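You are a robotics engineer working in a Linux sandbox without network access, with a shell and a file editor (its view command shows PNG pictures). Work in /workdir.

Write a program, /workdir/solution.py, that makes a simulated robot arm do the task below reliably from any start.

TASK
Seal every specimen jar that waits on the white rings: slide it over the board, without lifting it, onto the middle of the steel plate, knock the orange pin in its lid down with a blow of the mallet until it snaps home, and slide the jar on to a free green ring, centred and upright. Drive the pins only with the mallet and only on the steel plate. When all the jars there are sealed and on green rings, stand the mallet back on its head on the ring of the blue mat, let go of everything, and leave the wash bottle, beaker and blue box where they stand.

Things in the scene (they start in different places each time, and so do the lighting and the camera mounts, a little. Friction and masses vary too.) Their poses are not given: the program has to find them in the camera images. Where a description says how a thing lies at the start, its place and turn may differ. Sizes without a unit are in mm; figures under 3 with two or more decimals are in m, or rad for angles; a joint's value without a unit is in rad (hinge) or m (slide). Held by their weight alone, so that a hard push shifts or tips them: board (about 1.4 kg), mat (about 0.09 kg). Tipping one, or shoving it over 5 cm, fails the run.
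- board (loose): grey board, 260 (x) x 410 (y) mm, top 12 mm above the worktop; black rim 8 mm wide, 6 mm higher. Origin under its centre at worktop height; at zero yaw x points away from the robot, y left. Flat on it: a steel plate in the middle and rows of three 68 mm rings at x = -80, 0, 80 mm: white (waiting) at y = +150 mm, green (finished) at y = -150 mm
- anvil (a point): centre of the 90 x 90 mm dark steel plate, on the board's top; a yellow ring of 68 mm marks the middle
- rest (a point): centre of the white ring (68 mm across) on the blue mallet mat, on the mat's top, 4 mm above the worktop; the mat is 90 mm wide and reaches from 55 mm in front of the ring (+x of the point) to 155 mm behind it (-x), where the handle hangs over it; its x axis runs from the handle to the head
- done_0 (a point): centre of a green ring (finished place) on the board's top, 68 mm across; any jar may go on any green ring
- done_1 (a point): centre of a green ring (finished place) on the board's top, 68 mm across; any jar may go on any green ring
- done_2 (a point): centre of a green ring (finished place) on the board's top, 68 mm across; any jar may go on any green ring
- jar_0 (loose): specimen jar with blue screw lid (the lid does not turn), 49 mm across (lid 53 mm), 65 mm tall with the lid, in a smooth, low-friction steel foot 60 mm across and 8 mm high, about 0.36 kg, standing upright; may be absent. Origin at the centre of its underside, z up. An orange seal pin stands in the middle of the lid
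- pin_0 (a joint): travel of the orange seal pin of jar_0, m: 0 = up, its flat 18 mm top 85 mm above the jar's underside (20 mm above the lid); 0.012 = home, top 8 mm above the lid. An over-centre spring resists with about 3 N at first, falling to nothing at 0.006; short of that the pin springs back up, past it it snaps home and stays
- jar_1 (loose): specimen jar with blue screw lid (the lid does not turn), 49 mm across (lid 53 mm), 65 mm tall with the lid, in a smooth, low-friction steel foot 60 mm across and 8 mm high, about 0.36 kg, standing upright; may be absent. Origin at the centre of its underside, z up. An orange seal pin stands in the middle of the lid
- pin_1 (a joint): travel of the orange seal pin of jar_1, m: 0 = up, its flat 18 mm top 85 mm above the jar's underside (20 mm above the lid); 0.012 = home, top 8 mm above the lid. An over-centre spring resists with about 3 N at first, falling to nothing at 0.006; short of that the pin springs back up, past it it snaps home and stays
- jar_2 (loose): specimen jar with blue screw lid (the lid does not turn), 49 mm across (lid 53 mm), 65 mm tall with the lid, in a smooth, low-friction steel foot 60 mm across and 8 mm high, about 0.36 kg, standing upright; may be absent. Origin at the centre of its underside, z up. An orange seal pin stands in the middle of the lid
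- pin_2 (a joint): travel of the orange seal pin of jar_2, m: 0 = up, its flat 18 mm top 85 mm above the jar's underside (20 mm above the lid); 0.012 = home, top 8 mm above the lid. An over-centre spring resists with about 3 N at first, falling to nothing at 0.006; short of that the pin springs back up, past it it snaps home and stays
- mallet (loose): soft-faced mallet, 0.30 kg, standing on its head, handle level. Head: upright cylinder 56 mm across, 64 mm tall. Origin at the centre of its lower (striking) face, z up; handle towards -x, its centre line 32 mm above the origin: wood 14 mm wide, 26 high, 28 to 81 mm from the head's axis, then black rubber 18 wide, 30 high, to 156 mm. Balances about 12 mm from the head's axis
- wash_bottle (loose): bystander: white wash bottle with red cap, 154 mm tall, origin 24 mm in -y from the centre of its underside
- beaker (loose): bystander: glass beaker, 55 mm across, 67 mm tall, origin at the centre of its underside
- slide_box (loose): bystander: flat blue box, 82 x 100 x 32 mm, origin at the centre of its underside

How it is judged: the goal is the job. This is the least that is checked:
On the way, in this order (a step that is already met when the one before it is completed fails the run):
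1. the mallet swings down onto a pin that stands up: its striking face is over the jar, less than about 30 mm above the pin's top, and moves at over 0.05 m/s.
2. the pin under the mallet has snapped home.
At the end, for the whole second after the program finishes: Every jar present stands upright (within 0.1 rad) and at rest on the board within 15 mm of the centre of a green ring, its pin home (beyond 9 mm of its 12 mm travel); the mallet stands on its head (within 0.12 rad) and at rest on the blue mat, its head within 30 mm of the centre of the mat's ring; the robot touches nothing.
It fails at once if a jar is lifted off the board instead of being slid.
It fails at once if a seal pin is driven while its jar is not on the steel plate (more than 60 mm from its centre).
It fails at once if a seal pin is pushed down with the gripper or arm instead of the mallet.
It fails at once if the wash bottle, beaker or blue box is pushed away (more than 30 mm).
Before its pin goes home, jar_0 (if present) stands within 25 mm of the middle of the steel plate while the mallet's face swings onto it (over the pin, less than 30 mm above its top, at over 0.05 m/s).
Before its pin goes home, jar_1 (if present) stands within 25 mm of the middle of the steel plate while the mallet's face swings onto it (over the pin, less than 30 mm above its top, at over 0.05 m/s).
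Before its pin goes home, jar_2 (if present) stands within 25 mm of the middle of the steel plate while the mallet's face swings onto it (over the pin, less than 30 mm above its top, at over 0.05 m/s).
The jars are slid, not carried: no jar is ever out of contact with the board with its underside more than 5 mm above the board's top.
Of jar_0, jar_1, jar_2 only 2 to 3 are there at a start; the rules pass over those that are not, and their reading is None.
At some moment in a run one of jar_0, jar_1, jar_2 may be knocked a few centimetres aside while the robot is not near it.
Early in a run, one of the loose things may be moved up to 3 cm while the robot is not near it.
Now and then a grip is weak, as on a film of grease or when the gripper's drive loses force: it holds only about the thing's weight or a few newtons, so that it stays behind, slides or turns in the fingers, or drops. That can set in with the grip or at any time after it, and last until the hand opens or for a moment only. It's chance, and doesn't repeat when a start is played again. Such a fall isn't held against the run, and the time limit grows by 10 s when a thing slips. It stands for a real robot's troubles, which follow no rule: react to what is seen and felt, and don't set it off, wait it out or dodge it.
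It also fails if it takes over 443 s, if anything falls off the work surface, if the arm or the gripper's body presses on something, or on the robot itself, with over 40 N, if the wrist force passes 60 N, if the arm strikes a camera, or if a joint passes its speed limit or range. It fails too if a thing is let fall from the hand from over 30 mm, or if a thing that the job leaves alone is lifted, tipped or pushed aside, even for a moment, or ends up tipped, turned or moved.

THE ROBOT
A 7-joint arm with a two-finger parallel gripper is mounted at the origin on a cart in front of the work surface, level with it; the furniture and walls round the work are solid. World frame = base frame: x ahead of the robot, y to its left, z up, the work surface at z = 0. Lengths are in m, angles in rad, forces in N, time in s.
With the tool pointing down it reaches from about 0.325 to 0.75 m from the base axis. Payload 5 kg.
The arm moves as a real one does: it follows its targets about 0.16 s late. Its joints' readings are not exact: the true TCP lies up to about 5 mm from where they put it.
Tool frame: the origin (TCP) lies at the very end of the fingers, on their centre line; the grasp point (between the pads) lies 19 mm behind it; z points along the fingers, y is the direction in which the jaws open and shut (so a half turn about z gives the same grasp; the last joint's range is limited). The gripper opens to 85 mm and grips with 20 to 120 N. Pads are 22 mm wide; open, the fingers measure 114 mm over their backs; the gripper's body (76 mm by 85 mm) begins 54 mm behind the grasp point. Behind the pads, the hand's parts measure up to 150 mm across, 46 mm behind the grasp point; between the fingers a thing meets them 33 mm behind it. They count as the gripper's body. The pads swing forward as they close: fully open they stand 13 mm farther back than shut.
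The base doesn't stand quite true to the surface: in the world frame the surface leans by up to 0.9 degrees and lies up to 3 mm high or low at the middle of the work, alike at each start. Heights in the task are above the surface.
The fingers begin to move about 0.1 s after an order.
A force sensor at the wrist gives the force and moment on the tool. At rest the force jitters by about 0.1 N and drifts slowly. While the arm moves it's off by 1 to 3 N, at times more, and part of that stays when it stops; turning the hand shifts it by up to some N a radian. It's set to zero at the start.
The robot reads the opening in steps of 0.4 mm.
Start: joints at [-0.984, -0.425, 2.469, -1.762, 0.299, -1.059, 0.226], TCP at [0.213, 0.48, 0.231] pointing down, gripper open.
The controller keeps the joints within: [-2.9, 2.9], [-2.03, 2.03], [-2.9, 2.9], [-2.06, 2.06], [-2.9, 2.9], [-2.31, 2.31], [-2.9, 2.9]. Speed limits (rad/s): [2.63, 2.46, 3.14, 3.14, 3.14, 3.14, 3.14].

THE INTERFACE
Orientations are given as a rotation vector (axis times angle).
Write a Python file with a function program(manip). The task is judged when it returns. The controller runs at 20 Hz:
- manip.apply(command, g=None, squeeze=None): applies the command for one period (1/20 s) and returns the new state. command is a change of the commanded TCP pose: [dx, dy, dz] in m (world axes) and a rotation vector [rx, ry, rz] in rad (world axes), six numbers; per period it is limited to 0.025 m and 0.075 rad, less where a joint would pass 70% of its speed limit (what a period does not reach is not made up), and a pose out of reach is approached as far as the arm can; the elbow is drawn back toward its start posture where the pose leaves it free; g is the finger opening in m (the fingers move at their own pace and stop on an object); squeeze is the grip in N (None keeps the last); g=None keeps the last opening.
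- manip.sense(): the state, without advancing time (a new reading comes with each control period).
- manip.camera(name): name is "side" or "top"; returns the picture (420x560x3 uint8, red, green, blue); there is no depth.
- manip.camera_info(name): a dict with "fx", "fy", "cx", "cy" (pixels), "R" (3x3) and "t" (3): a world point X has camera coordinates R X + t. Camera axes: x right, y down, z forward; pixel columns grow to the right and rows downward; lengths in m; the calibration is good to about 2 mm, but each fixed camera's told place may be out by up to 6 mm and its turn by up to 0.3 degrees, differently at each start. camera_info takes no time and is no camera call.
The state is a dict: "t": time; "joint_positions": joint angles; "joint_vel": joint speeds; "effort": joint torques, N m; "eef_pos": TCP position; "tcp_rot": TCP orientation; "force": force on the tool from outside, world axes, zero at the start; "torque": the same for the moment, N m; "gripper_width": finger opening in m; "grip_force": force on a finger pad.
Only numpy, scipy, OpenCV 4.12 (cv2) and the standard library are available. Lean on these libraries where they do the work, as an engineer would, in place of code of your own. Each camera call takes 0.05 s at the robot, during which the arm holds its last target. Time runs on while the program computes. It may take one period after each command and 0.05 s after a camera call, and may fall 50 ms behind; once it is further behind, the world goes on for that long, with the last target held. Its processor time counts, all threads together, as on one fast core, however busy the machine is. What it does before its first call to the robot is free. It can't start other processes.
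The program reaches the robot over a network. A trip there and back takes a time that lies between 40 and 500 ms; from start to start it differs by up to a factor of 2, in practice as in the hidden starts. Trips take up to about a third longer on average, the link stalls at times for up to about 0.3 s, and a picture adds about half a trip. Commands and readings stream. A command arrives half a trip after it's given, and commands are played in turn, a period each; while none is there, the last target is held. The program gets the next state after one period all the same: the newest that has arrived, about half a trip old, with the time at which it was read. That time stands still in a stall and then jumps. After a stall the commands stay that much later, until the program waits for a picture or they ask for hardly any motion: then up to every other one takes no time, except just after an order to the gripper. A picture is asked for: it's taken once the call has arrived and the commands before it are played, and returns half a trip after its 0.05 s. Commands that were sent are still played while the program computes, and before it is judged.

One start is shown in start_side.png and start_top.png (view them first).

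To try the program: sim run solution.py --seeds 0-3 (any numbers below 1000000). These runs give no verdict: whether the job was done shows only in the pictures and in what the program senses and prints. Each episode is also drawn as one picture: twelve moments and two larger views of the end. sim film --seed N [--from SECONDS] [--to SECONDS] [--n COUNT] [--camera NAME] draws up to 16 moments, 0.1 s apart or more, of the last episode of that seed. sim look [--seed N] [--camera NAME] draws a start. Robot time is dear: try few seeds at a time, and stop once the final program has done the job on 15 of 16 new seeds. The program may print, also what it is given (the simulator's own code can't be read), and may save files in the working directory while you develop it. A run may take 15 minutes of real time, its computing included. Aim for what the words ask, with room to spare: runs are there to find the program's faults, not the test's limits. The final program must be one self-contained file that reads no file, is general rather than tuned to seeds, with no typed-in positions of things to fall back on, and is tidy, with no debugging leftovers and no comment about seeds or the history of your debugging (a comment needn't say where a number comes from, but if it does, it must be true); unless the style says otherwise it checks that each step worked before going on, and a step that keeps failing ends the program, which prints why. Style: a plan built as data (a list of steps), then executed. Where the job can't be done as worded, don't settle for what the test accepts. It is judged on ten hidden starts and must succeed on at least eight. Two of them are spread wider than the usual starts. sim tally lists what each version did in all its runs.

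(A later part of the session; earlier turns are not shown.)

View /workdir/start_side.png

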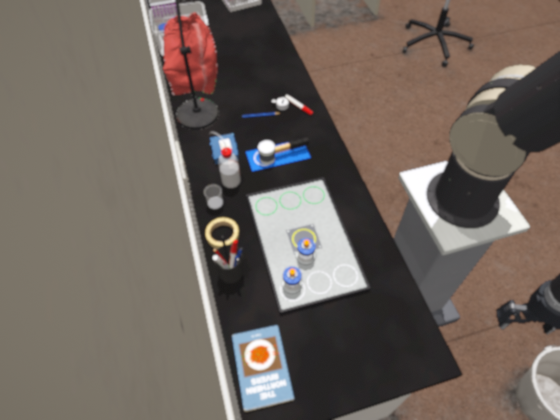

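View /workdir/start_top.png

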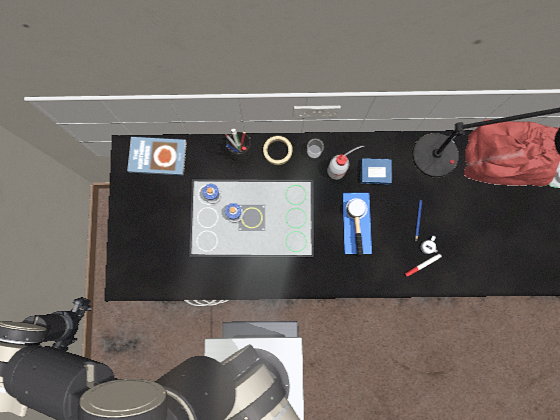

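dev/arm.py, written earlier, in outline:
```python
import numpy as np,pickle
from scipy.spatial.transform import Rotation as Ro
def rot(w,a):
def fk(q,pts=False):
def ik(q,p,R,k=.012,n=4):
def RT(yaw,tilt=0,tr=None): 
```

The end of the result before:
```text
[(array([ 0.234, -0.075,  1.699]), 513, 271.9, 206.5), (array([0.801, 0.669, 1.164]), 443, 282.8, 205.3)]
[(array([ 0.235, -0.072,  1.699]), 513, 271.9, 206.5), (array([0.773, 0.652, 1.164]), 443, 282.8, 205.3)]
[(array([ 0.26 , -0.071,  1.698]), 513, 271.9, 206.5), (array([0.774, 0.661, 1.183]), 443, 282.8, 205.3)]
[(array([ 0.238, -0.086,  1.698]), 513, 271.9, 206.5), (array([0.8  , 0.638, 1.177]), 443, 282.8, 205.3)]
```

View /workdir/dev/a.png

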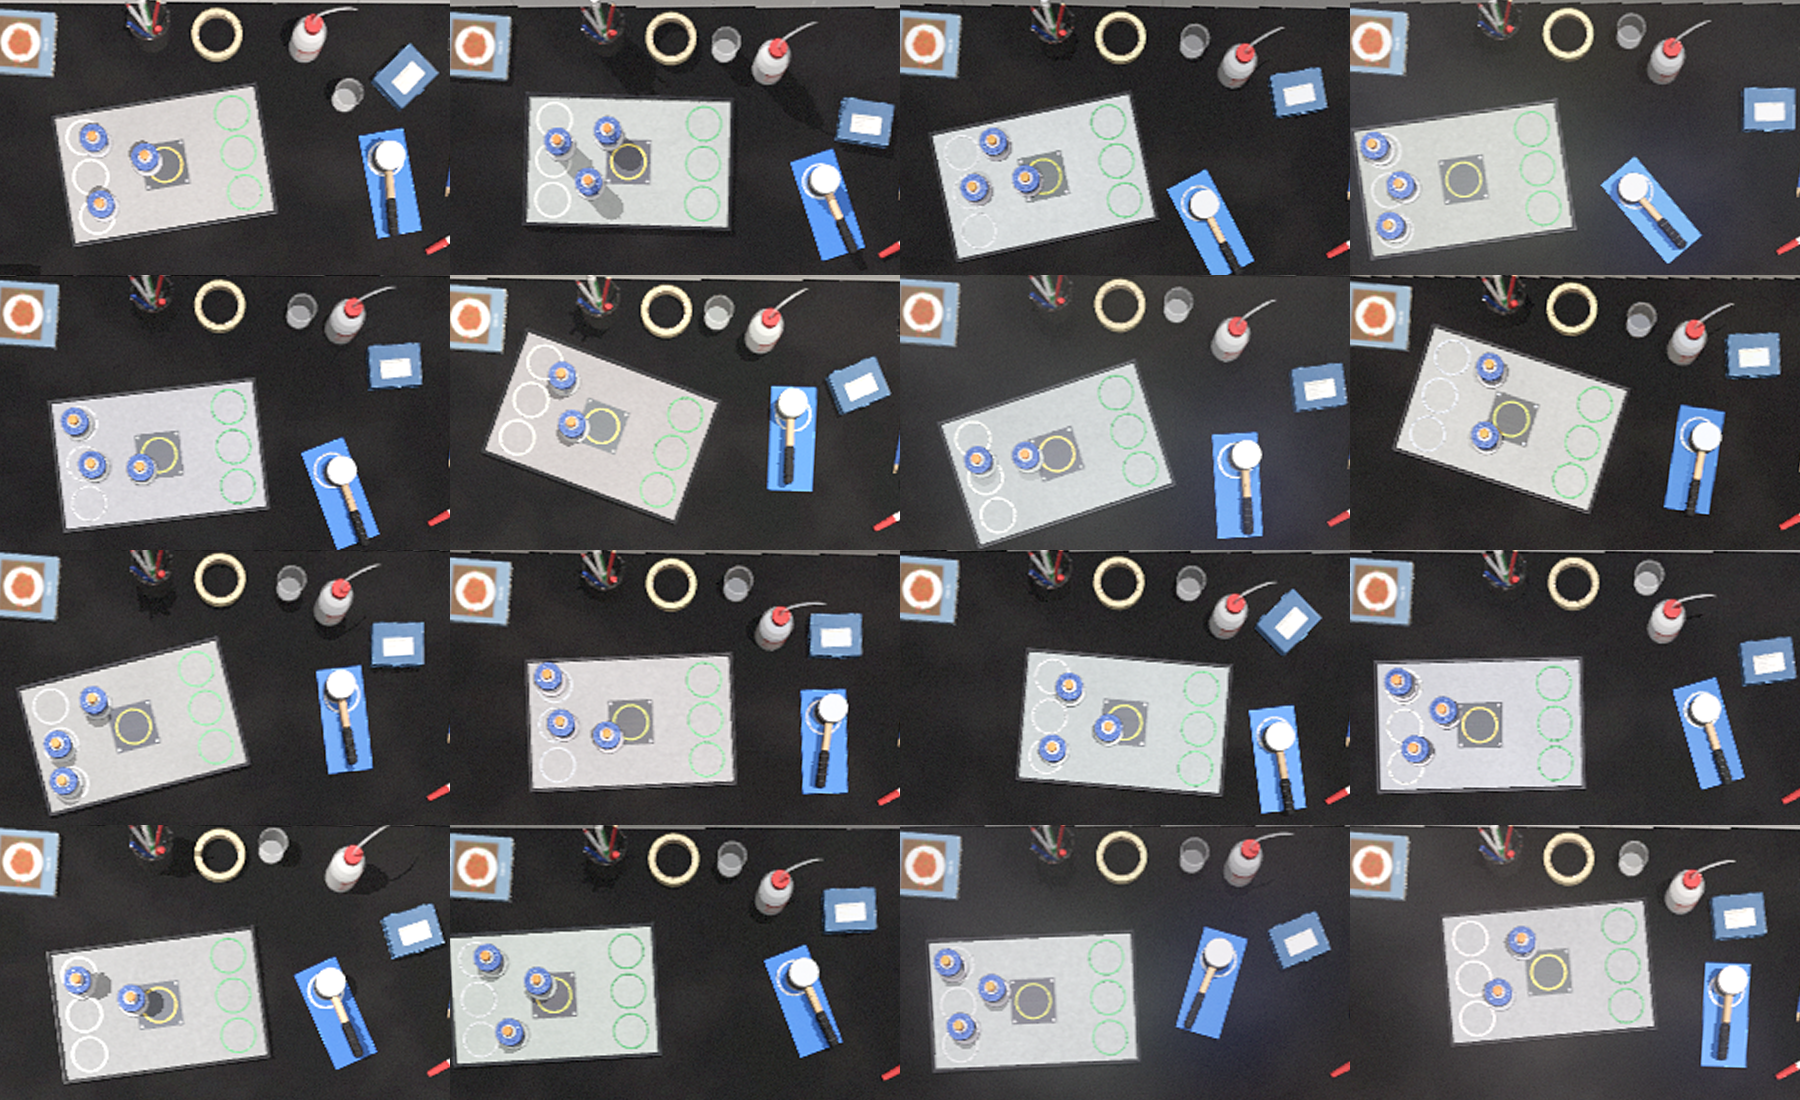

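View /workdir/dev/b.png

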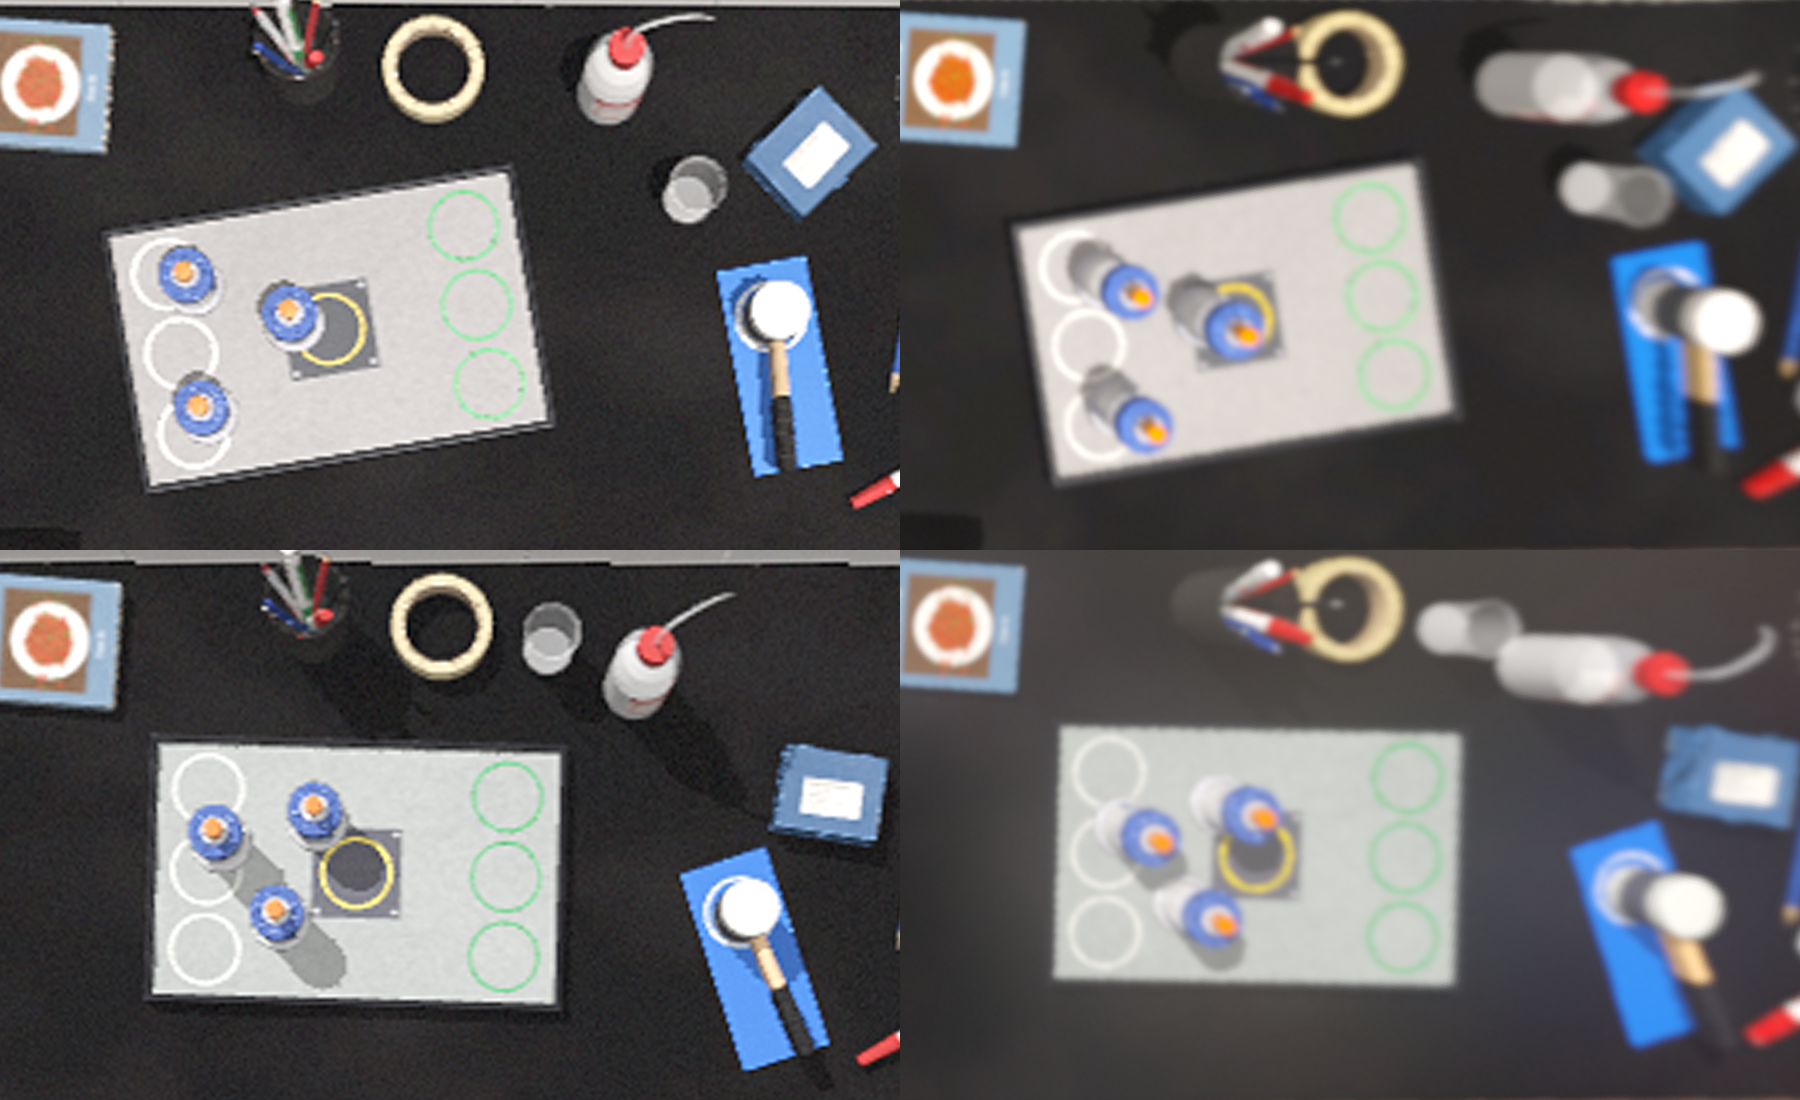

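```bash
cd /workdir; cat > dev/reach.py <<'E'
from arm import *
from scipy.optimize import minimize
# furthest -y on the start branch
def far(x,z,R):
    q0=np.array([-2.9,-1.11,1.99,-1.38,1.02,-1.28,-.95])
    def c(q):
        p,RR,_=fk(q);return np.r_[p[0]-x,p[2]-z,Ro.from_matrix(RR@R.T).as_rotvec()]
    r=minimize(lambda q:fk(q)[0][1],q0,bounds=[(-l,l) for l in LIM[:6]]+[(-9,9)],constraints={'type':'eq','fun':c},method='SLSQP')
    return r.fun,r.x,fk(r.x,1)[1:3,2]
for z in(.03,.15):
  for tr in([0,0,0],[0,-.3,0],[-.2,0,0]):
    print(z,tr)
    for x in(.4,.45,.5,.55,.6,.65): print('  ',x,*far(x,z,RT(0,tr=tr)))
E
cd dev; python3 reach.py
```

```text
0.03 [0, 0, 0]
   0.4 -0.36791688140337475 [-2.9   -1.389  1.925 -1.72   1.433 -1.198 -1.42 ] [0.439 0.527]
   0.45 -0.3694653976755172 [-2.9   -1.407  1.925 -1.578  1.399 -1.22  -1.277] [0.432 0.52 ]
   0.5 -0.36420603690520736 [-2.9   -1.421  1.932 -1.436  1.363 -1.238 -1.132] [0.426 0.514]
   0.55 -0.35184902808376795 [-2.9   -1.432  1.948 -1.29   1.321 -1.253 -0.982] [0.422 0.509]
   0.6 -0.33163944580725857 [-2.9   -1.439  1.976 -1.137  1.269 -1.266 -0.822] [0.418 0.505]
   0.65 -0.3020971770510198 [-2.9   -1.445  2.023 -0.973  1.199 -1.279 -0.647] [0.416 0.501]
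0.03 [0, -0.3, 0]
   0.4 -0.33060384967515033 [-2.9   -1.422  1.865 -2.058  1.876 -1.322 -1.882] [0.425 0.516]
   0.45 -0.3489088961888171 [-2.9   -1.439  1.851 -1.902  1.845 -1.298 -1.726] [0.418 0.509]
   0.5 -0.3593666392972033 [-2.9   -1.451  1.846 -1.754  1.813 -1.268 -1.578] [0.413 0.504]
   0.55 -0.3627101332426754 [-2.9   -1.46   1.849 -1.608  1.775 -1.234 -1.431] [0.41  0.501]
   0.6 -0.3591855557911467 [-2.9   -1.466  1.86  -1.463  1.729 -1.196 -1.282] [0.407 0.498]
   0.65 -0.3486453953359066 [-2.9   -1.469  1.882 -1.314  1.668 -1.156 -1.127] [0.406 0.496]
0.03 [-0.2, 0, 0]
   0.4 -0.44181016453151156 [-2.9   -1.408  1.933 -1.724  1.422 -0.994 -1.415] [0.431 0.519]
   0.45 -0.4441504459293986 [-2.9   -1.423  1.939 -1.583  1.351 -1.013 -1.256] [0.425 0.513]
   0.5 -0.4396401990272829 [-2.9   -1.435  1.952 -1.443  1.279 -1.035 -1.098] [0.42  0.508]
   0.55 -0.42803273241241246 [-2.9   -1.444  1.973 -1.3    1.204 -1.059 -0.938] [0.416 0.503]
   0.6 -0.4086148946355046 [-2.9   -1.453  2.003 -1.151  1.121 -1.088 -0.772] [0.413 0.499]
   0.65 -0.3799561823708563 [-2.9   -1.46   2.05  -0.991  1.025 -1.125 -0.594] [0.41  0.494]
0.15 [0, 0, 0]
   0.4 -0.3855334819159911 [-2.9   -1.028  1.991 -1.648  1.013 -1.172 -1.173] [0.58  0.655]
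   0.45 -0.38063738234902206 [-2.9   -1.092  1.982 -1.515  1.038 -1.237 -1.08 ] [0.557 0.635]
   0.5 -0.37023959441662446 [-2.9   -1.143  1.982 -1.377  1.051 -1.29  -0.97 ] [0.538 0.617]
   0.55 -0.35348920471680095 [-2.9   -1.184  1.993 -1.234  1.053 -1.335 -0.846] [0.522 0.602]
   0.6 -0.3291749389910139 [-2.9   -1.217  2.018 -1.082  1.041 -1.374 -0.706] [0.509 0.589]
   0.65 -0.2953051080085337 [-2.9   -1.245  2.064 -0.915  1.007 -1.41  -0.544] [0.498 0.577]
0.15 [0, -0.3, 0]
   0.4 -0.36848787919686193 [-2.9   -0.874  1.982 -1.926  1.307 -0.999 -1.545] [0.633 0.7  ]
   0.45 -0.3752109105124802 [-2.9   -0.979  1.952 -1.796  1.349 -1.075 -1.461] [0.598 0.671]
   0.5 -0.3776728171820228 [-2.9   -1.058  1.936 -1.665  1.371 -1.124 -1.356] [0.57  0.647]
   0.55 -0.3751523928994835 [-2.9   -1.118  1.93  -1.533  1.378 -1.153 -1.237] [0.547 0.627]
   0.6 -0.36706297536197513 [-2.9   -1.165  1.934 -1.398  1.37  -1.167 -1.109] [0.529 0.611]
   0.65 -0.3527219814193403 [-2.9   -1.203  1.949 -1.257  1.346 -1.171 -0.969] [0.514 0.597]
0.15 [-0.2, 0, 0]
   0.4 -0.45976421141440793 [-2.9   -1.041  2.009 -1.667  0.94  -0.961 -1.14 ] [0.576 0.65 ]
   0.45 -0.45566837954178274 [-2.9   -1.105  2.    -1.534  0.946 -1.032 -1.046] [0.552 0.63 ]
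   0.5 -0.4460483204806138 [-2.9   -1.156  2.002 -1.399  0.939 -1.094 -0.936] [0.533 0.612]
   0.55 -0.4300972790164056 [-2.9   -1.198  2.013 -1.258  0.92  -1.152 -0.812] [0.517 0.597]
   0.6 -0.4066605361758682 [-2.9   -1.232  2.037 -1.108  0.887 -1.209 -0.675] [0.503 0.583]
   0.65 -0.37383131771994355 [-2.9   -1.261  2.081 -0.943  0.835 -1.269 -0.52 ] [0.492 0.571]
```

```bash
cd /workdir; cat > dev/branch.py <<'E'
from arm import *
from scipy.optimize import minimize
rng=np.random.default_rng(0)
for p in([.53,-.42,.03],[.53,0,.06],[.45,.2,.06],[.45,0,.5]):
  for yaw in(0,np.pi):
    R=RT(yaw);S=[]
    def c(q):
        pp,RR,_=fk(q);return np.r_[pp-p,Ro.from_matrix(RR@R.T).as_rotvec()]
    for k in range(60):
        r=minimize(lambda q:((q-Q0)**2).sum()*.02,rng.uniform(-LIM,LIM),jac=lambda q:.04*(q-Q0),bounds=[(-l,l) for l in LIM],constraints={'type':'eq','fun':c,'jac':lambda q:fk(q)[2]},method='SLSQP',options={'maxiter':150,'ftol':1e-9})
        if np.abs(c(r.x)).max()<1e-4 and r.success and not any(np.abs(r.x-s).max()<.1 for s in S):S.append(r.x)
    print(p,yaw)
    for s in sorted(S,key=lambda q:((q-Q0)**2).sum()):print('   ',s,round(((s-Q0)**2).sum(),1),fk(s,1)[1])
E
cd dev; python3 branch.py
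```

```text
[0.53, -0.42, 0.03] 0
    [-1.209  1.02   1.112 -1.456 -0.935 -1.25   0.008] 5.7 [ 0.23  -0.297  0.583]
    [-0.431  1.438  1.364  0.626 -1.481 -1.8   -1.061] 16.1 [ 0.425 -0.074  0.418]
    [-0.836  0.969  2.667  1.199  0.443  1.074  1.8  ] 17.8 [ 0.315 -0.183  0.601]
    [ 2.265 -1.711  1.668  1.05   1.401 -1.585  0.164] 22.2 [ 0.182 -0.391  0.304]
    [ 2.225 -1.334  0.651  0.726 -0.676  1.226  2.666] 32.7 [ 0.162 -0.392  0.462]
    [ 2.705 -1.048 -0.251  1.003 -2.9   -1.116 -0.672] 40.1 [ 0.284 -0.254  0.573]
    [-0.889  1.97  -0.22   0.995 -2.9    2.144  2.472] 46.1 [ 0.33  -0.232  0.199]
    [ 2.431 -1.161 -2.456 -0.774  2.506  1.358  2.9  ] 55.3 [ 0.22  -0.336  0.53 ]
[0.53, -0.42, 0.03] 3.141592653589793
    [-0.912  0.957  0.606 -1.259 -0.554 -1.089  2.888] 13.5 [ 0.298 -0.205  0.605]
    [-0.45   1.385  1.541  0.628 -1.657 -1.738  2.054] 17.8 [ 0.421 -0.081  0.44 ]
    [ 2.9   -1.959  0.699 -1.041  2.426 -2.004  2.241] 30.6 [ 0.352 -0.2    0.203]
    [ 2.342 -1.893 -0.129 -0.905  0.146  2.147 -0.679] 31.8 [ 0.199 -0.363  0.229]
    [-1.417  1.598 -1.698  1.156 -1.544  1.443 -0.261] 40.1 [ 0.174 -0.399  0.352]
[0.53, 0, 0.06] 0
    [ 0.414  1.161  1.76   1.239 -2.018 -1.538 -0.778] 20.6 [0.309 0.257 0.53 ]
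    [ 0.231  0.926 -0.618 -1.599 -2.47   0.839  2.479] 29.2 [0.302 0.184 0.616]
    [-2.9   -0.637 -2.739 -1.813 -0.344 -0.762  0.825] 31.7 [ 0.27  -0.048  0.701]
    [ 2.658 -1.49  -1.19  -1.619 -1.464 -1.946  1.172] 32.6 [ 0.32  -0.293  0.396]
    [-2.9   -0.637 -0.486  1.823  0.406  0.781  2.685] 34.7 [ 0.27  -0.047  0.701]
    [ 2.681 -1.654 -0.934 -1.247  1.248  2.135 -2.477] 45.2 [ 0.327 -0.285  0.327]
    [-0.748  0.688 -2.835  1.866 -0.328  0.637  2.9  ] 53.0 [ 0.271 -0.1    0.688]
[0.53, 0, 0.06] 3.141592653589793
    [-2.135 -1.149  2.085 -1.78   1.202 -1.019  2.586] 8.4 [0.299 0.265 0.536]
    [-0.741  0.701  1.188 -2.06  -0.817 -0.962 -2.25 ] 10.4 [ 0.275 -0.102  0.684]
    [-0.864  0.906  1.241 -1.726  2.224  1.216  0.626] 12.3 [ 0.299 -0.181  0.622]
    [ 0.348  0.941 -0.456 -1.412  0.472 -0.898  2.9  ] 19.5 [0.282 0.22  0.611]
    [-0.004  0.787 -0.239 -1.608 -2.9    0.775 -0.349] 23.7 [0.299 0.109 0.66 ]
    [ 2.678 -1.161  0.84   1.293 -0.891  1.071  0.49 ] 32.0 [ 0.296 -0.271  0.531]
    [ 2.655 -1.461 -1.223 -1.619 -1.437 -1.911 -1.967] 36.5 [ 0.318 -0.293  0.408]
    [ 2.737 -1.814 -0.666 -1.306  0.946  2.31   0.534] 37.7 [ 0.332 -0.262  0.261]
[0.45, 0.2, 0.06] 0
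    [-0.04   0.561  0.759 -2.06  -0.575 -0.74   1.083] 6.5 [0.229 0.101 0.719]
    [ 0.846  1.069  1.856  1.383 -2.123 -1.418 -0.421] 22.3 [0.162 0.35  0.565]
    [ 0.685  0.879 -0.642 -1.734 -2.425  0.778  2.826] 31.7 [0.181 0.29  0.631]
    [-2.267 -0.647 -0.424  1.792 -2.781 -0.78   0.266] 32.3 [0.247 0.124 0.698]
    [-0.646  1.289 -1.911  1.892 -1.394  1.168 -1.98 ] 48.3 [ 0.39  -0.155  0.48 ]
[0.45, 0.2, 0.06] 3.141592653589793
    [ 0.016  0.556  2.9    1.982  0.217  0.628 -0.367] 19.4 [0.221 0.114 0.72 ]
    [ 0.41   0.725 -0.235 -1.743 -2.9    0.702  0.046] 23.9 [0.212 0.212 0.678]
    [-0.626  1.    -2.204  1.921 -1.111  0.859  0.93 ] 43.7 [ 0.352 -0.118  0.59 ]
[0.45, 0, 0.5] 0
    [-1.441 -0.202  1.582 -1.331  0.208 -1.803  0.19 ] 1.8 [0.099 0.098 0.775]
    [-1.77   0.162  2.505 -1.39  -0.101 -1.881  0.71 ] 2.2 [ 0.095 -0.089  0.778]
    [ 0.306  0.639  1.511  0.621 -2.205 -2.31  -0.598] 17.9 [0.207 0.181 0.7  ]
    [-0.179  0.188  2.55   1.094  0.11   1.889  2.413] 22.7 [0.097 0.095 0.776]
    [-1.104  0.662  2.192 -1.123  2.409  2.297 -2.477] 24.7 [ 0.216 -0.182  0.695]
    [-0.748  1.018 -0.825  1.363  2.134 -2.31   1.059] 28.4 [ 0.337 -0.163  0.584]
    [ 0.116  0.427 -0.582 -0.885 -2.9    1.885  2.794] 37.5 [0.16  0.13  0.746]
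    [ 2.757 -0.798  1.327  0.669 -0.885  2.027 -2.792] 41.4 [ 0.238 -0.215  0.657]
    [-0.83   1.011 -1.03   1.067 -1.235  2.263 -2.624] 43.8 [ 0.322 -0.189  0.587]
    [-1.535 -0.272 -2.449  1.413  0.185  1.934  2.347] 48.1 [0.107 0.117 0.768]
    [ 2.835 -0.639 -1.511 -0.621  2.205  2.31  -2.544] 54.4 [ 0.207 -0.181  0.7  ]
[0.45, 0, 0.5] 3.141592653589793
    [-1.27   0.616  2.543 -1.439 -0.411 -2.19  -2.026] 8.1 [ 0.178 -0.2    0.706]
    [-0.334  0.145  2.757  1.142  0.056  1.865 -0.699] 18.7 [0.094 0.085 0.779]
    [ 0.414  0.697 -1.07  -0.694  0.659 -1.974  2.9  ] 25.0 [0.203 0.21  0.686]
    [-2.9   -0.17  -0.49   1.113  0.083  1.878 -0.217] 29.6 [ 0.096 -0.09   0.778]
    [ 0.116  0.427 -0.582 -0.885 -2.9    1.885 -0.347] 31.2 [0.16  0.13  0.746]
    [ 2.728 -0.7    1.077  0.693 -0.665  1.975  0.244] 32.0 [ 0.204 -0.21   0.685]
    [ 2.9   -0.927  1.909  1.007  2.022 -2.147 -2.127] 33.0 [ 0.3   -0.188  0.616]
    [-0.748  1.018 -0.825  1.363  2.134 -2.31  -2.083] 33.0 [ 0.337 -0.163  0.584]
    [-1.183  0.701 -1.407  1.201 -0.756  1.955  0.262] 35.3 [ 0.205 -0.209  0.685]
    [ 2.736 -0.657 -1.109 -0.967 -0.834 -2.31  -2.053] 35.4 [ 0.193 -0.203  0.696]
    [-2.9   -0.17  -2.635 -1.114 -0.086 -1.878 -2.426] 38.1 [ 0.096 -0.091  0.778]
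    [-1.428 -0.195 -2.478  1.398  0.126  1.895 -0.734] 44.4 [0.098 0.097 0.776]
    [-1.896 -0.442 -1.948  1.176 -2.667 -2.086  2.651] 44.7 [0.163 0.136 0.743]
```

```bash
cd /workdir; cat > dev/map2.py <<'E'
from arm import *
for yaw in(-1.5,0,1.5,3.0):
  qs=go(np.array([-1.209,1.02,1.112,-1.456,-0.935,-1.25,0.008]),[.53,-.42,.15],RT(0),k=.01)
  qs=go(qs,[.55,-.3,.15],RT(-yaw),k=.01,w=60)
  for z in(.06,.15):
    print('z',z,'yaw',-yaw)
    for y in(.3,.15,0,-.2,-.45):
      row=[]
      qq=go(qs,[.55,y,.16],RT(-yaw),w=0,k=.01)
      for x in(.36,.40,.45,.5,.55,.65):
        q=go(qq,[x,y,z],RT(-yaw),w=120,k=.02);P=fk(q,1)
        row.append('%5.2f %5.2f %5.2f %5.2f e%.2f|'%(q[0],q[2],q[3],q[6],P[1:3,2].min()))
      print('%5.2f'%y,*row)
E
cd dev; python3 map2.py
```

```bash
cd /workdir/dev; python3 -c "
from arm import *
D=pickle.load(open('data/probe2.pkl','rb'));C=np.cumsum(D['cmd'],0)
np.set_printoptions(precision=4)
for i in range(150,300,2): s=D['log'][i];print(i,round(s['t'],2),C[i,:3]+D['shots'][0][0]['eef_pos'],s['eef_pos'],Ro.from_rotvec(s['tcp_rot']).as_matrix()[:2,2],np.round(s['joint_positions'],3))
"
```

```text
z 0.06 yaw 1.5
 0.30  0.40  0.54 -2.06 -0.27 e0.70|  0.13  0.83 -2.06 -0.15 e0.68| -0.25  1.36 -2.06  0.06 e0.59| -0.26  1.37 -1.91 -0.03 e0.55| -0.22  1.34 -1.73 -0.16 e0.53| -0.12  1.31 -1.27 -0.43 e0.46|
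 0.15  0.56 -0.04 -2.06 -1.00 e0.72|  0.32  0.22 -2.06 -0.82 e0.72| -0.01  0.59 -2.06 -0.61 e0.70| -0.39  1.08 -2.06 -0.37 e0.65| -0.55  1.38 -1.96 -0.28 e0.56| -0.42  1.31 -1.54 -0.52 e0.50|
 0.00  0.33 -0.23 -2.06 -1.59 e0.71|  0.11  0.03 -2.06 -1.34 e0.72| -0.18  0.39 -2.06 -1.06 e0.71| -0.51  0.83 -2.06 -0.79 e0.68| -0.85  1.41 -2.04 -0.51 e0.57| -0.68  1.32 -1.62 -0.71 e0.51|
-0.20 -0.46  0.11 -2.06 -1.77 e0.72| -0.63  0.37 -2.06 -1.54 e0.71| -0.88  0.76 -2.06 -1.25 e0.68| -1.19  1.32 -2.06 -0.93 e0.60| -1.14  1.36 -1.90 -0.93 e0.55| -0.92  1.30 -1.47 -1.07 e0.49|
-0.45 -1.70  1.37 -1.93 -1.46 e0.56| -1.60  1.35 -1.83 -1.46 e0.54| -1.49  1.32 -1.68 -1.47 e0.52| -1.37  1.30 -1.51 -1.49 e0.50| -1.24  1.29 -1.30 -1.54 e0.47| -0.85  1.72 -0.39 -1.95 e0.35|
z 0.15 yaw 1.5
 0.30  0.13  0.89 -2.06 -0.29 e0.74| -0.16  1.25 -2.06 -0.16 e0.71| -0.36  1.57 -2.00 -0.01 e0.63| -0.32  1.51 -1.84 -0.11 e0.60| -0.27  1.46 -1.66 -0.21 e0.57| -0.13  1.41 -1.19 -0.46 e0.50|
 0.15  0.39  0.18 -2.06 -0.89 e0.76|  0.09  0.50 -2.06 -0.80 e0.75| -0.29  0.95 -2.06 -0.64 e0.73| -0.69  1.58 -2.06 -0.31 e0.65| -0.62  1.53 -1.89 -0.36 e0.61| -0.45  1.43 -1.47 -0.55 e0.54|
 0.00  0.21 -0.07 -2.06 -1.38 e0.76| -0.08  0.27 -2.06 -1.25 e0.76| -0.43  0.71 -2.06 -1.07 e0.74| -0.80  1.25 -2.06 -0.80 e0.71| -0.94  1.57 -1.97 -0.60 e0.62| -0.72  1.44 -1.55 -0.75 e0.55|
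-0.20 -0.67  0.37 -2.06 -1.72 e0.76| -0.88  0.68 -2.06 -1.55 e0.75| -1.16  1.16 -2.06 -1.27 e0.72| -1.35  1.61 -2.01 -0.96 e0.63| -1.21  1.52 -1.83 -0.99 e0.60| -0.95  1.42 -1.40 -1.10 e0.53|
-0.45 -1.79  1.55 -1.87 -1.51 e0.60| -1.68  1.51 -1.77 -1.50 e0.58| -1.54  1.46 -1.62 -1.50 e0.56| -1.40  1.42 -1.44 -1.52 e0.54| -1.26  1.40 -1.22 -1.57 e0.51| -0.93  1.76 -0.54 -1.86 e0.40|
z 0.06 yaw 0
 0.30  0.40  0.54 -2.06  1.23 e0.70|  0.13  0.83 -2.06  1.35 e0.68| -0.17  1.22 -2.03  1.49 e0.61| -0.16  1.19 -1.87  1.38 e0.59| -0.14  1.18 -1.69  1.27 e0.56| -0.07  1.20 -1.24  1.03 e0.48|
 0.15  0.56 -0.04 -2.06  0.50 e0.72|  0.32  0.22 -2.06  0.68 e0.72| -0.01  0.59 -2.06  0.89 e0.70| -0.39  1.08 -2.06  1.13 e0.65| -0.45  1.20 -1.92  1.12 e0.60| -0.35  1.17 -1.50  0.92 e0.53|
 0.00  0.33 -0.23 -2.06 -0.09 e0.71|  0.11  0.03 -2.06  0.16 e0.72| -0.18  0.39 -2.06  0.44 e0.71| -0.51  0.83 -2.06  0.71 e0.68| -0.74  1.21 -1.99  0.88 e0.61| -0.60  1.16 -1.58  0.72 e0.54|
-0.20 -0.46  0.11 -2.06 -0.27 e0.72| -0.63  0.37 -2.06 -0.04 e0.71| -0.88  0.76 -2.06  0.25 e0.68| -1.13  1.21 -2.03  0.51 e0.62| -1.04  1.18 -1.85  0.48 e0.59| -0.85  1.16 -1.43  0.37 e0.52|
-0.45 -1.59  1.17 -1.89 -0.06 e0.60| -1.50  1.16 -1.78 -0.05 e0.58| -1.40  1.15 -1.64 -0.05 e0.56| -1.29  1.15 -1.47 -0.06 e0.53| -1.18  1.17 -1.26 -0.09 e0.49| -0.85  1.72 -0.39 -0.45 e0.35|
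z 0.15 yaw 0
 0.30  0.13  0.89 -2.06  1.21 e0.74| -0.16  1.25 -2.06  1.34 e0.71| -0.27  1.39 -1.96  1.38 e0.66| -0.23  1.33 -1.80  1.30 e0.63| -0.20  1.30 -1.62  1.22 e0.60| -0.08  1.30 -1.16  1.00 e0.52|
 0.15  0.39  0.18 -2.06  0.61 e0.76|  0.09  0.50 -2.06  0.70 e0.75| -0.29  0.95 -2.06  0.86 e0.73| -0.60  1.42 -2.03  1.09 e0.68| -0.53  1.35 -1.85  1.04 e0.64| -0.39  1.28 -1.43  0.89 e0.57|
 0.00  0.21 -0.07 -2.06  0.12 e0.76| -0.08  0.27 -2.06  0.25 e0.76| -0.43  0.71 -2.06  0.43 e0.74| -0.80  1.25 -2.06  0.70 e0.71| -0.83  1.37 -1.93  0.79 e0.66| -0.65  1.29 -1.52  0.68 e0.58|
-0.20 -0.67  0.37 -2.06 -0.22 e0.76| -0.88  0.68 -2.06 -0.05 e0.75| -1.16  1.16 -2.06  0.23 e0.72| -1.24  1.39 -1.97  0.41 e0.66| -1.12  1.33 -1.79  0.41 e0.63| -0.89  1.28 -1.37  0.34 e0.56|
-0.45 -1.68  1.33 -1.83 -0.13 e0.64| -1.58  1.31 -1.72 -0.11 e0.62| -1.46  1.28 -1.58 -0.09 e0.59| -1.33  1.27 -1.40 -0.09 e0.56| -1.21  1.28 -1.19 -0.11 e0.53| -1.11  1.88 -0.94 -0.12 e0.39|
z 0.06 yaw -1.5
 0.30  0.40  0.54 -2.06  2.73 e0.70|  0.13  0.83 -2.06  2.85 e0.68|  0.03  0.93 -1.95  2.82 e0.65|  0.01  0.93 -1.79  2.73 e0.62| -0.00  0.94 -1.62  2.65 e0.59|  0.01  1.04 -1.18  2.46 e0.51|
 0.15  0.56 -0.04 -2.06  2.00 e0.72|  0.32  0.22 -2.06  2.18 e0.72| -0.01  0.59 -2.06  2.39 e0.70| -0.27  0.92 -2.01  2.53 e0.66| -0.27  0.92 -1.84  2.46 e0.63| -0.24  0.96 -1.43  2.32 e0.56|
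 0.00  0.33 -0.23 -2.06  1.41 e0.71|  0.11  0.03 -2.06  1.66 e0.72| -0.18  0.39 -2.06  1.94 e0.71| -0.51  0.83 -2.06  2.21 e0.68| -0.54  0.90 -1.91  2.21 e0.64| -0.47  0.94 -1.51  2.11 e0.57|
-0.20 -0.46  0.11 -2.06  1.23 e0.72| -0.63  0.37 -2.06  1.46 e0.71| -0.88  0.76 -2.06  1.75 e0.68| -0.91  0.88 -1.94  1.83 e0.65| -0.86  0.90 -1.77  1.82 e0.62| -0.74  0.96 -1.37  1.78 e0.55|
-0.45 -1.39  0.87 -1.80  1.27 e0.63| -1.33  0.89 -1.70  1.30 e0.61| -1.25  0.91 -1.56  1.33 e0.59| -1.18  0.94 -1.40  1.34 e0.55| -1.10  1.00 -1.20  1.34 e0.52| -0.85  1.72 -0.39  1.05 e0.35|
z 0.15 yaw -1.5
 0.30  0.13  0.89 -2.06  2.71 e0.74| -0.16  1.25 -2.06  2.84 e0.71| -0.14  1.18 -1.91  2.77 e0.68| -0.11  1.13 -1.75  2.69 e0.66| -0.09  1.10 -1.57  2.62 e0.62| -0.02  1.15 -1.11  2.44 e0.54|
 0.15  0.39  0.18 -2.06  2.11 e0.76|  0.09  0.50 -2.06  2.20 e0.75| -0.29  0.95 -2.06  2.36 e0.73| -0.46  1.19 -1.98  2.47 e0.70| -0.40  1.13 -1.80  2.42 e0.67| -0.30  1.10 -1.38  2.31 e0.59|
 0.00  0.21 -0.07 -2.06  1.62 e0.76| -0.08  0.27 -2.06  1.75 e0.76| -0.43  0.71 -2.06  1.93 e0.74| -0.78  1.22 -2.05  2.18 e0.71| -0.69  1.14 -1.87  2.16 e0.68| -0.54  1.09 -1.46  2.09 e0.61|
-0.20 -0.67  0.37 -2.06  1.28 e0.76| -0.88  0.68 -2.06  1.45 e0.75| -1.16  1.16 -2.06  1.73 e0.72| -1.08  1.13 -1.91  1.78 e0.69| -0.98  1.09 -1.73  1.79 e0.66| -0.80  1.09 -1.31  1.76 e0.58|
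-0.45 -1.52  1.07 -1.76  1.23 e0.67| -1.43  1.06 -1.66  1.27 e0.65| -1.33  1.06 -1.51  1.31 e0.62| -1.23  1.07 -1.34  1.33 e0.59| -1.13  1.11 -1.13  1.32 e0.55| -0.93  1.77 -0.55  1.15 e0.40|
z 0.06 yaw -3.0
 0.30  1.27 -1.24 -1.44  2.90 e0.44|  1.18 -1.26 -1.33  2.90 e0.43|  1.06 -1.34 -1.18  2.90 e0.40|  0.93 -1.53 -1.03  2.90 e0.35|  0.69 -2.12 -0.92  2.90 e0.26|  2.90  0.04 -1.17  2.90 e0.18|
 0.15  0.93 -0.63 -1.81  2.90 e0.64|  0.86 -0.63 -1.69  2.90 e0.63|  0.79 -0.64 -1.54  2.90 e0.60|  0.72 -0.66 -1.37  2.90 e0.58|  0.66 -0.71 -1.18  2.90 e0.54|  0.50 -1.07 -0.69  2.90 e0.42|
 0.00  0.33 -0.24 -2.06  2.90 e0.71|  0.31 -0.24 -1.93  2.90 e0.70|  0.29 -0.25 -1.77  2.90 e0.68|  0.27 -0.26 -1.60  2.90 e0.66|  0.25 -0.27 -1.41  2.90 e0.63|  0.22 -0.36 -0.95  2.90 e0.55|
-0.20 -0.46  0.11 -2.06  2.73 e0.72| -0.56  0.29 -2.03  2.90 e0.71| -0.50  0.26 -1.86  2.90 e0.69| -0.44  0.24 -1.69  2.90 e0.67| -0.40  0.23 -1.50  2.90 e0.65| -0.33  0.24 -1.04  2.90 e0.58|
-0.45 -1.14  0.51 -1.66  2.54 e0.65| -1.10  0.55 -1.57  2.60 e0.63| -1.06  0.61 -1.44  2.66 e0.61| -1.02  0.68 -1.29  2.71 e0.58| -0.98  0.78 -1.11  2.74 e0.53| -0.85  1.72 -0.38  2.55 e0.35|
z 0.15 yaw -3.0
 0.30  1.25 -1.46 -1.37  2.90 e0.45|  1.15 -1.47 -1.27  2.90 e0.44|  1.02 -1.55 -1.12  2.90 e0.42|  0.87 -1.75 -0.97  2.90 e0.37|  0.63 -2.31 -0.87  2.90 e0.30|  0.23 -2.90 -1.01  2.90 e0.27|
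 0.15  1.06 -0.89 -1.69  2.90 e0.65|  0.96 -0.85 -1.59  2.90 e0.64|  0.86 -0.83 -1.44  2.90 e0.62|  0.77 -0.83 -1.28  2.90 e0.59|  0.68 -0.86 -1.09  2.90 e0.56|  0.47 -1.27 -0.60  2.90 e0.44|
 0.00  0.50 -0.45 -1.93  2.90 e0.74|  0.43 -0.40 -1.82  2.90 e0.73|  0.37 -0.37 -1.67  2.90 e0.71|  0.33 -0.35 -1.51  2.90 e0.69|  0.29 -0.35 -1.32  2.90 e0.66|  0.23 -0.43 -0.85  2.90 e0.57|
-0.20 -0.67  0.37 -2.06  2.78 e0.76| -0.77  0.54 -2.01  2.90 e0.75| -0.62  0.42 -1.83  2.90 e0.73| -0.52  0.35 -1.64  2.90 e0.71| -0.44  0.31 -1.44  2.90 e0.68| -0.35  0.29 -0.97  2.90 e0.61|
-0.45 -1.32  0.78 -1.66  2.59 e0.68| -1.25  0.79 -1.56  2.63 e0.66| -1.17  0.80 -1.42  2.68 e0.64| -1.10  0.85 -1.26  2.72 e0.60| -1.03  0.92 -1.06  2.74 e0.56| -0.64  1.63  0.06  2.29 e0.41|
```

```text
150 10.81 [ 0.55   -0.1666  0.1514] [ 0.5498 -0.1426  0.1624] [-0.0646  0.0418] [-2.54  -0.799  2.386 -1.53   0.623 -1.129  0.831]
152 10.93 [ 0.55   -0.1688  0.1505] [ 0.5498 -0.1494  0.1597] [-0.0473  0.0338] [-2.536 -0.799  2.372 -1.553  0.634 -1.1    0.895]
154 11.03 [ 0.55   -0.1699  0.1501] [ 0.5499 -0.1552  0.1574] [-0.0332  0.0261] [-2.532 -0.799  2.362 -1.572  0.641 -1.075  0.949]
156 11.11 [ 0.55 -0.17  0.15] [ 0.5499 -0.1587  0.156 ] [-0.0249  0.0208] [-2.53  -0.799  2.357 -1.583  0.645 -1.06   0.984]
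158 11.22 [ 0.55 -0.17  0.15] [ 0.5498 -0.1635  0.1539] [-0.0146  0.0129] [-2.527 -0.799  2.351 -1.598  0.648 -1.039  1.032]
160 11.32 [ 0.55 -0.17  0.15] [ 0.5497 -0.1668  0.1522] [-0.0084  0.007 ] [-2.526 -0.799  2.349 -1.608  0.649 -1.024  1.067]
162 11.43 [ 0.55 -0.17  0.15] [ 0.5497 -0.1691  0.1512] [-0.0032  0.003 ] [-2.526 -0.797  2.35  -1.615  0.647 -1.012  1.094]
164 11.53 [ 0.55 -0.17  0.15] [ 0.5499 -0.1699  0.1507] [-0.0007 -0.0001] [-2.526 -0.793  2.356 -1.62   0.64  -1.004  1.115]
166 12.75 [ 0.5498 -0.1708  0.15  ] [ 0.55   -0.1698  0.1502] [ 0.0004 -0.0007] [-2.542 -0.763  2.407 -1.628  0.589 -0.984  1.167]
168 12.86 [ 0.5483 -0.1772  0.1503] [ 0.55   -0.1698  0.1502] [ 0.0004 -0.0007] [-2.542 -0.763  2.407 -1.628  0.589 -0.984  1.167]
170 12.96 [ 0.5455 -0.1889  0.1509] [ 0.55   -0.1698  0.1502] [ 0.0004 -0.0007] [-2.542 -0.763  2.407 -1.628  0.589 -0.984  1.167]
172 13.07 [ 0.5417 -0.205   0.1517] [ 0.55   -0.1698  0.1502] [ 0.0004 -0.0007] [-2.542 -0.763  2.407 -1.628  0.589 -0.984  1.167]
174 13.14 [ 0.537  -0.2244  0.1526] [ 0.55   -0.1699  0.1502] [ 0.0003 -0.0009] [-2.542 -0.763  2.407 -1.628  0.589 -0.984  1.168]
176 13.24 [ 0.5319 -0.2462  0.1536] [ 0.5496 -0.1708  0.1498] [-0.001  -0.0022] [-2.544 -0.763  2.411 -1.628  0.584 -0.983  1.169]
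178 13.37 [ 0.5264 -0.2692  0.1547] [ 0.5472 -0.1778  0.1496] [-0.0027 -0.0014] [-2.562 -0.757  2.424 -1.627  0.573 -0.982  1.164]
180 13.45 [ 0.5209 -0.2924  0.1558] [ 0.5453 -0.1878  0.1507] [-0.001  -0.0006] [-2.585 -0.752  2.433 -1.623  0.564 -0.982  1.155]
182 13.55 [ 0.5155 -0.3149  0.1569] [ 0.5424 -0.2046  0.1522] [ 0.0026 -0.0003] [-2.622 -0.747  2.444 -1.616  0.552 -0.982  1.139]
184 13.66 [ 0.5106 -0.3356  0.1579] [ 0.5374 -0.2257  0.1536] [0.0033 0.0002] [-2.669 -0.745  2.457 -1.603  0.54  -0.987  1.114]
186 13.76 [ 0.5063 -0.3535  0.1587] [ 0.5325 -0.2472  0.1549] [0.0041 0.0005] [-2.718 -0.746  2.468 -1.587  0.531 -0.994  1.087]
188 13.87 [ 0.503  -0.3675  0.1594] [ 0.5266 -0.2719  0.1564] [0.005  0.0008] [-2.773 -0.752  2.477 -1.563  0.524 -1.005  1.052]
190 13.96 [ 0.5008 -0.3767  0.1598] [ 0.5214 -0.2934  0.1578] [0.0055 0.0008] [-2.82  -0.761  2.479 -1.539  0.524 -1.018  1.018]
192 14.04 [ 0.5  -0.38  0.16] [ 0.5169 -0.3113  0.159 ] [0.0076 0.0044] [-2.856 -0.778  2.467 -1.514  0.542 -1.035  0.973]
194 14.17 [ 0.5  -0.38  0.16] [ 0.5106 -0.3366  0.1624] [0.0138 0.0108] [-2.89  -0.83   2.387 -1.469  0.628 -1.081  0.868]
196 14.23 [ 0.5  -0.38  0.16] [ 0.5072 -0.349   0.1641] [0.0153 0.0122] [-2.898 -0.88   2.31  -1.442  0.705 -1.119  0.794]
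198 14.35 [ 0.5  -0.38  0.16] [ 0.5024 -0.3634  0.1651] [0.012  0.0112] [-2.899 -1.005  2.128 -1.397  0.887 -1.218  0.651]
200 14.46 [ 0.5  -0.38  0.16] [ 0.4927 -0.3789  0.1565] [-0.0203 -0.023 ] [-2.899 -1.111  2.014 -1.38   0.979 -1.267  0.578]
202 14.56 [ 0.5  -0.38  0.16] [ 0.4906 -0.3766  0.1485] [-0.0322 -0.0189] [-2.899 -1.139  2.    -1.379  1.003 -1.278  0.556]
204 15.8 [ 0.5  -0.38  0.16] [ 0.4978 -0.3733  0.1593] [-0.0009 -0.0073] [-2.899 -1.114  1.996 -1.378  1.013 -1.283  0.547]
206 15.89 [ 0.5  -0.38  0.16] [ 0.4978 -0.3733  0.1593] [-0.0009 -0.0073] [-2.899 -1.114  1.996 -1.378  1.013 -1.283  0.547]
208 15.99 [ 0.5  -0.38  0.16] [ 0.4978 -0.3733  0.1593] [-0.0009 -0.0073] [-2.899 -1.114  1.996 -1.378  1.013 -1.283  0.547]
210 16.1 [ 0.5  -0.38  0.16] [ 0.4978 -0.3733  0.1594] [-0.0009 -0.0074] [-2.899 -1.114  1.996 -1.378  1.013 -1.283  0.547]
212 16.21 [ 0.5  -0.38  0.16] [ 0.4978 -0.3733  0.1594] [-0.0007 -0.0073] [-2.899 -1.114  1.996 -1.378  1.013 -1.283  0.544]
214 16.3 [ 0.5  -0.38  0.16] [ 0.4981 -0.3732  0.1598] [ 0.0003 -0.0069] [-2.899 -1.113  1.996 -1.378  1.013 -1.283  0.534]
216 16.4 [ 0.5  -0.38  0.16] [ 0.4984 -0.3731  0.1602] [ 0.0012 -0.0067] [-2.899 -1.11   1.998 -1.378  1.011 -1.282  0.514]
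218 16.49 [ 0.5  -0.38  0.16] [ 0.4989 -0.373   0.1606] [ 0.0026 -0.0063] [-2.899 -1.107  2.001 -1.378  1.009 -1.28   0.487]
220 16.6 [ 0.5  -0.38  0.16] [ 0.4992 -0.3728  0.1608] [ 0.0038 -0.0059] [-2.899 -1.105  2.003 -1.378  1.007 -1.279  0.442]
222 16.7 [ 0.5  -0.38  0.16] [ 0.4992 -0.3728  0.1609] [ 0.0042 -0.0058] [-2.899 -1.105  2.003 -1.379  1.007 -1.278  0.397]
224 16.78 [ 0.5  -0.38  0.16] [ 0.4991 -0.3728  0.1609] [ 0.0041 -0.0058] [-2.899 -1.105  2.003 -1.379  1.007 -1.278  0.36 ]
226 16.9 [ 0.5  -0.38  0.16] [ 0.4994 -0.3729  0.1609] [ 0.0053 -0.0058] [-2.899 -1.106  2.001 -1.379  1.01  -1.279  0.289]
228 16.99 [ 0.5  -0.38  0.16] [ 0.4993 -0.3727  0.1611] [ 0.0062 -0.005 ] [-2.899 -1.109  1.996 -1.379  1.016 -1.282  0.222]
230 17.08 [ 0.5  -0.38  0.16] [ 0.4988 -0.3732  0.1609] [ 0.0053 -0.006 ] [-2.899 -1.114  1.989 -1.379  1.021 -1.286  0.148]
232 17.21 [ 0.5  -0.38  0.16] [ 0.4984 -0.3732  0.1601] [ 0.0037 -0.0062] [-2.899 -1.117  1.988 -1.379  1.024 -1.287  0.045]
234 17.31 [ 0.5  -0.38  0.16] [ 0.4986 -0.373   0.1599] [ 0.0031 -0.0061] [-2.899 -1.113  1.994 -1.379  1.018 -1.283 -0.037]
236 17.39 [ 0.5  -0.38  0.16] [ 0.4989 -0.3725  0.1599] [ 0.0044 -0.0047] [-2.899 -1.107  2.002 -1.38   1.011 -1.278 -0.107]
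238 17.5 [ 0.5  -0.38  0.16] [ 0.4999 -0.372   0.1613] [ 0.0091 -0.0028] [-2.899 -1.102  2.003 -1.381  1.011 -1.278 -0.205]
240 17.58 [ 0.5  -0.38  0.16] [ 0.4997 -0.3724  0.1615] [ 0.0091 -0.0038] [-2.899 -1.103  2.002 -1.381  1.012 -1.278 -0.279]
242 17.68 [ 0.5  -0.38  0.16] [ 0.499  -0.3723  0.1607] [ 0.0069 -0.0037] [-2.899 -1.102  2.005 -1.382  1.008 -1.276 -0.365]
244 17.79 [ 0.5  -0.38  0.16] [ 0.4995 -0.3715  0.1608] [ 0.0092 -0.0013] [-2.899 -1.102  2.004 -1.382  1.012 -1.277 -0.462]
246 17.9 [ 0.5  -0.38  0.16] [ 0.4989 -0.3723  0.161 ] [ 0.0082 -0.0033] [-2.899 -1.105  1.999 -1.382  1.014 -1.279 -0.552]
248 17.99 [ 0.5  -0.38  0.16] [ 0.4988 -0.3719  0.1604] [ 0.007  -0.0024] [-2.899 -1.104  2.002 -1.383  1.012 -1.278 -0.622]
250 18.11 [ 0.5  -0.38  0.16] [ 0.4993 -0.3712  0.1606] [ 0.009  -0.0004] [-2.899 -1.102  2.004 -1.383  1.012 -1.278 -0.708]
252 18.2 [ 0.5  -0.38  0.16] [ 0.499  -0.3715  0.1614] [ 0.0102 -0.0007] [-2.899 -1.105  1.996 -1.383  1.019 -1.282 -0.771]
254 18.29 [ 0.5  -0.38  0.16] [ 0.4984 -0.372   0.1607] [ 0.0079 -0.0021] [-2.899 -1.108  1.995 -1.383  1.02  -1.282 -0.823]
256 18.4 [ 0.5  -0.38  0.16] [ 0.4984 -0.3712  0.1601] [ 0.007  -0.0004] [-2.899 -1.107  1.999 -1.383  1.017 -1.281 -0.873]
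258 18.46 [ 0.5  -0.38  0.16] [ 0.4987 -0.3711  0.1604] [0.008 0.   ] [-2.899 -1.106  1.999 -1.383  1.017 -1.281 -0.898]
260 18.6 [ 0.5  -0.38  0.16] [ 0.4986 -0.3714  0.161 ] [ 0.0089 -0.0006] [-2.899 -1.108  1.994 -1.383  1.021 -1.284 -0.94 ]
262 18.69 [ 0.5  -0.38  0.16] [ 0.4984 -0.3712  0.1605] [ 0.0082 -0.0001] [-2.899 -1.109  1.993 -1.383  1.023 -1.285 -0.954]
264 19.91 [ 0.5005 -0.3778  0.1599] [ 0.4983 -0.3712  0.1604] [ 0.0076 -0.0001] [-2.899 -1.111  1.991 -1.383  1.025 -1.286 -0.963]
266 20.02 [ 0.502  -0.3715  0.1596] [ 0.4982 -0.3712  0.1604] [ 0.0076 -0.0001] [-2.899 -1.111  1.991 -1.383  1.025 -1.286 -0.963]
268 20.12 [ 0.5044 -0.3617  0.1591] [ 0.4983 -0.3713  0.1604] [ 0.0076 -0.0001] [-2.899 -1.111  1.991 -1.383  1.025 -1.286 -0.963]
270 20.18 [ 0.5074 -0.349   0.1585] [ 0.4982 -0.3713  0.1604] [ 0.0076 -0.0001] [-2.899 -1.111  1.991 -1.383  1.025 -1.286 -0.963]
272 20.31 [ 0.511  -0.3338  0.1578] [ 0.4983 -0.3712  0.1604] [ 0.0077 -0.0001] [-2.899 -1.111  1.991 -1.383  1.025 -1.286 -0.965]
274 20.4 [ 0.515  -0.3169  0.157 ] [ 0.4971 -0.3714  0.1603] [0.0078 0.0003] [-2.899 -1.11   1.991 -1.386  1.025 -1.285 -0.974]
276 20.51 [ 0.5194 -0.2987  0.1561] [ 0.4943 -0.3704  0.1599] [ 0.0071 -0.0008] [-2.894 -1.105  1.993 -1.399  1.022 -1.278 -0.998]
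278 20.61 [ 0.5239 -0.2798  0.1552] [ 0.4966 -0.361   0.1595] [0.0074 0.0003] [-2.872 -1.097  1.997 -1.416  1.017 -1.27  -1.031]
280 20.71 [ 0.5284 -0.2607  0.1543] [ 0.5011 -0.3472  0.1591] [0.0082 0.0011] [-2.841 -1.086  2.002 -1.435  1.012 -1.259 -1.074]
282 20.81 [ 0.5328 -0.2421  0.1534] [ 0.5054 -0.3317  0.1586] [0.0084 0.0017] [-2.807 -1.075  2.007 -1.458  1.005 -1.246 -1.124]
284 20.92 [ 0.537  -0.2244  0.1526] [ 0.5101 -0.3135  0.1578] [0.0084 0.0024] [-2.766 -1.061  2.015 -1.483  0.997 -1.23  -1.184]
286 21.02 [ 0.5409 -0.2083  0.1518] [ 0.5146 -0.2956  0.1568] [0.0077 0.0025] [-2.727 -1.046  2.025 -1.507  0.985 -1.214 -1.239]
288 21.11 [ 0.5442 -0.1943  0.1512] [ 0.5188 -0.2785  0.1558] [0.0068 0.0026] [-2.69  -1.029  2.038 -1.527  0.971 -1.196 -1.287]
290 21.21 [ 0.5469 -0.183   0.1506] [ 0.5235 -0.2594  0.1548] [0.0061 0.0032] [-2.65  -1.008  2.059 -1.548  0.949 -1.174 -1.335]
292 21.29 [ 0.5488 -0.1749  0.1502] [ 0.5275 -0.2437  0.1541] [0.0059 0.004 ] [-2.619 -0.987  2.08  -1.564  0.928 -1.154 -1.369]
294 21.38 [ 0.5499 -0.1706  0.15  ] [ 0.5317 -0.2269  0.1536] [0.0063 0.0055] [-2.587 -0.962  2.106 -1.579  0.902 -1.133 -1.402]
296 21.49 [ 0.55 -0.17  0.15] [ 0.5364 -0.2085  0.1532] [0.0069 0.0071] [-2.554 -0.934  2.136 -1.595  0.871 -1.109 -1.434]
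298 21.61 [ 0.55 -0.17  0.15] [ 0.541  -0.1906  0.1524] [0.0066 0.0077] [-2.523 -0.908  2.167 -1.607  0.839 -1.086 -1.459]
```

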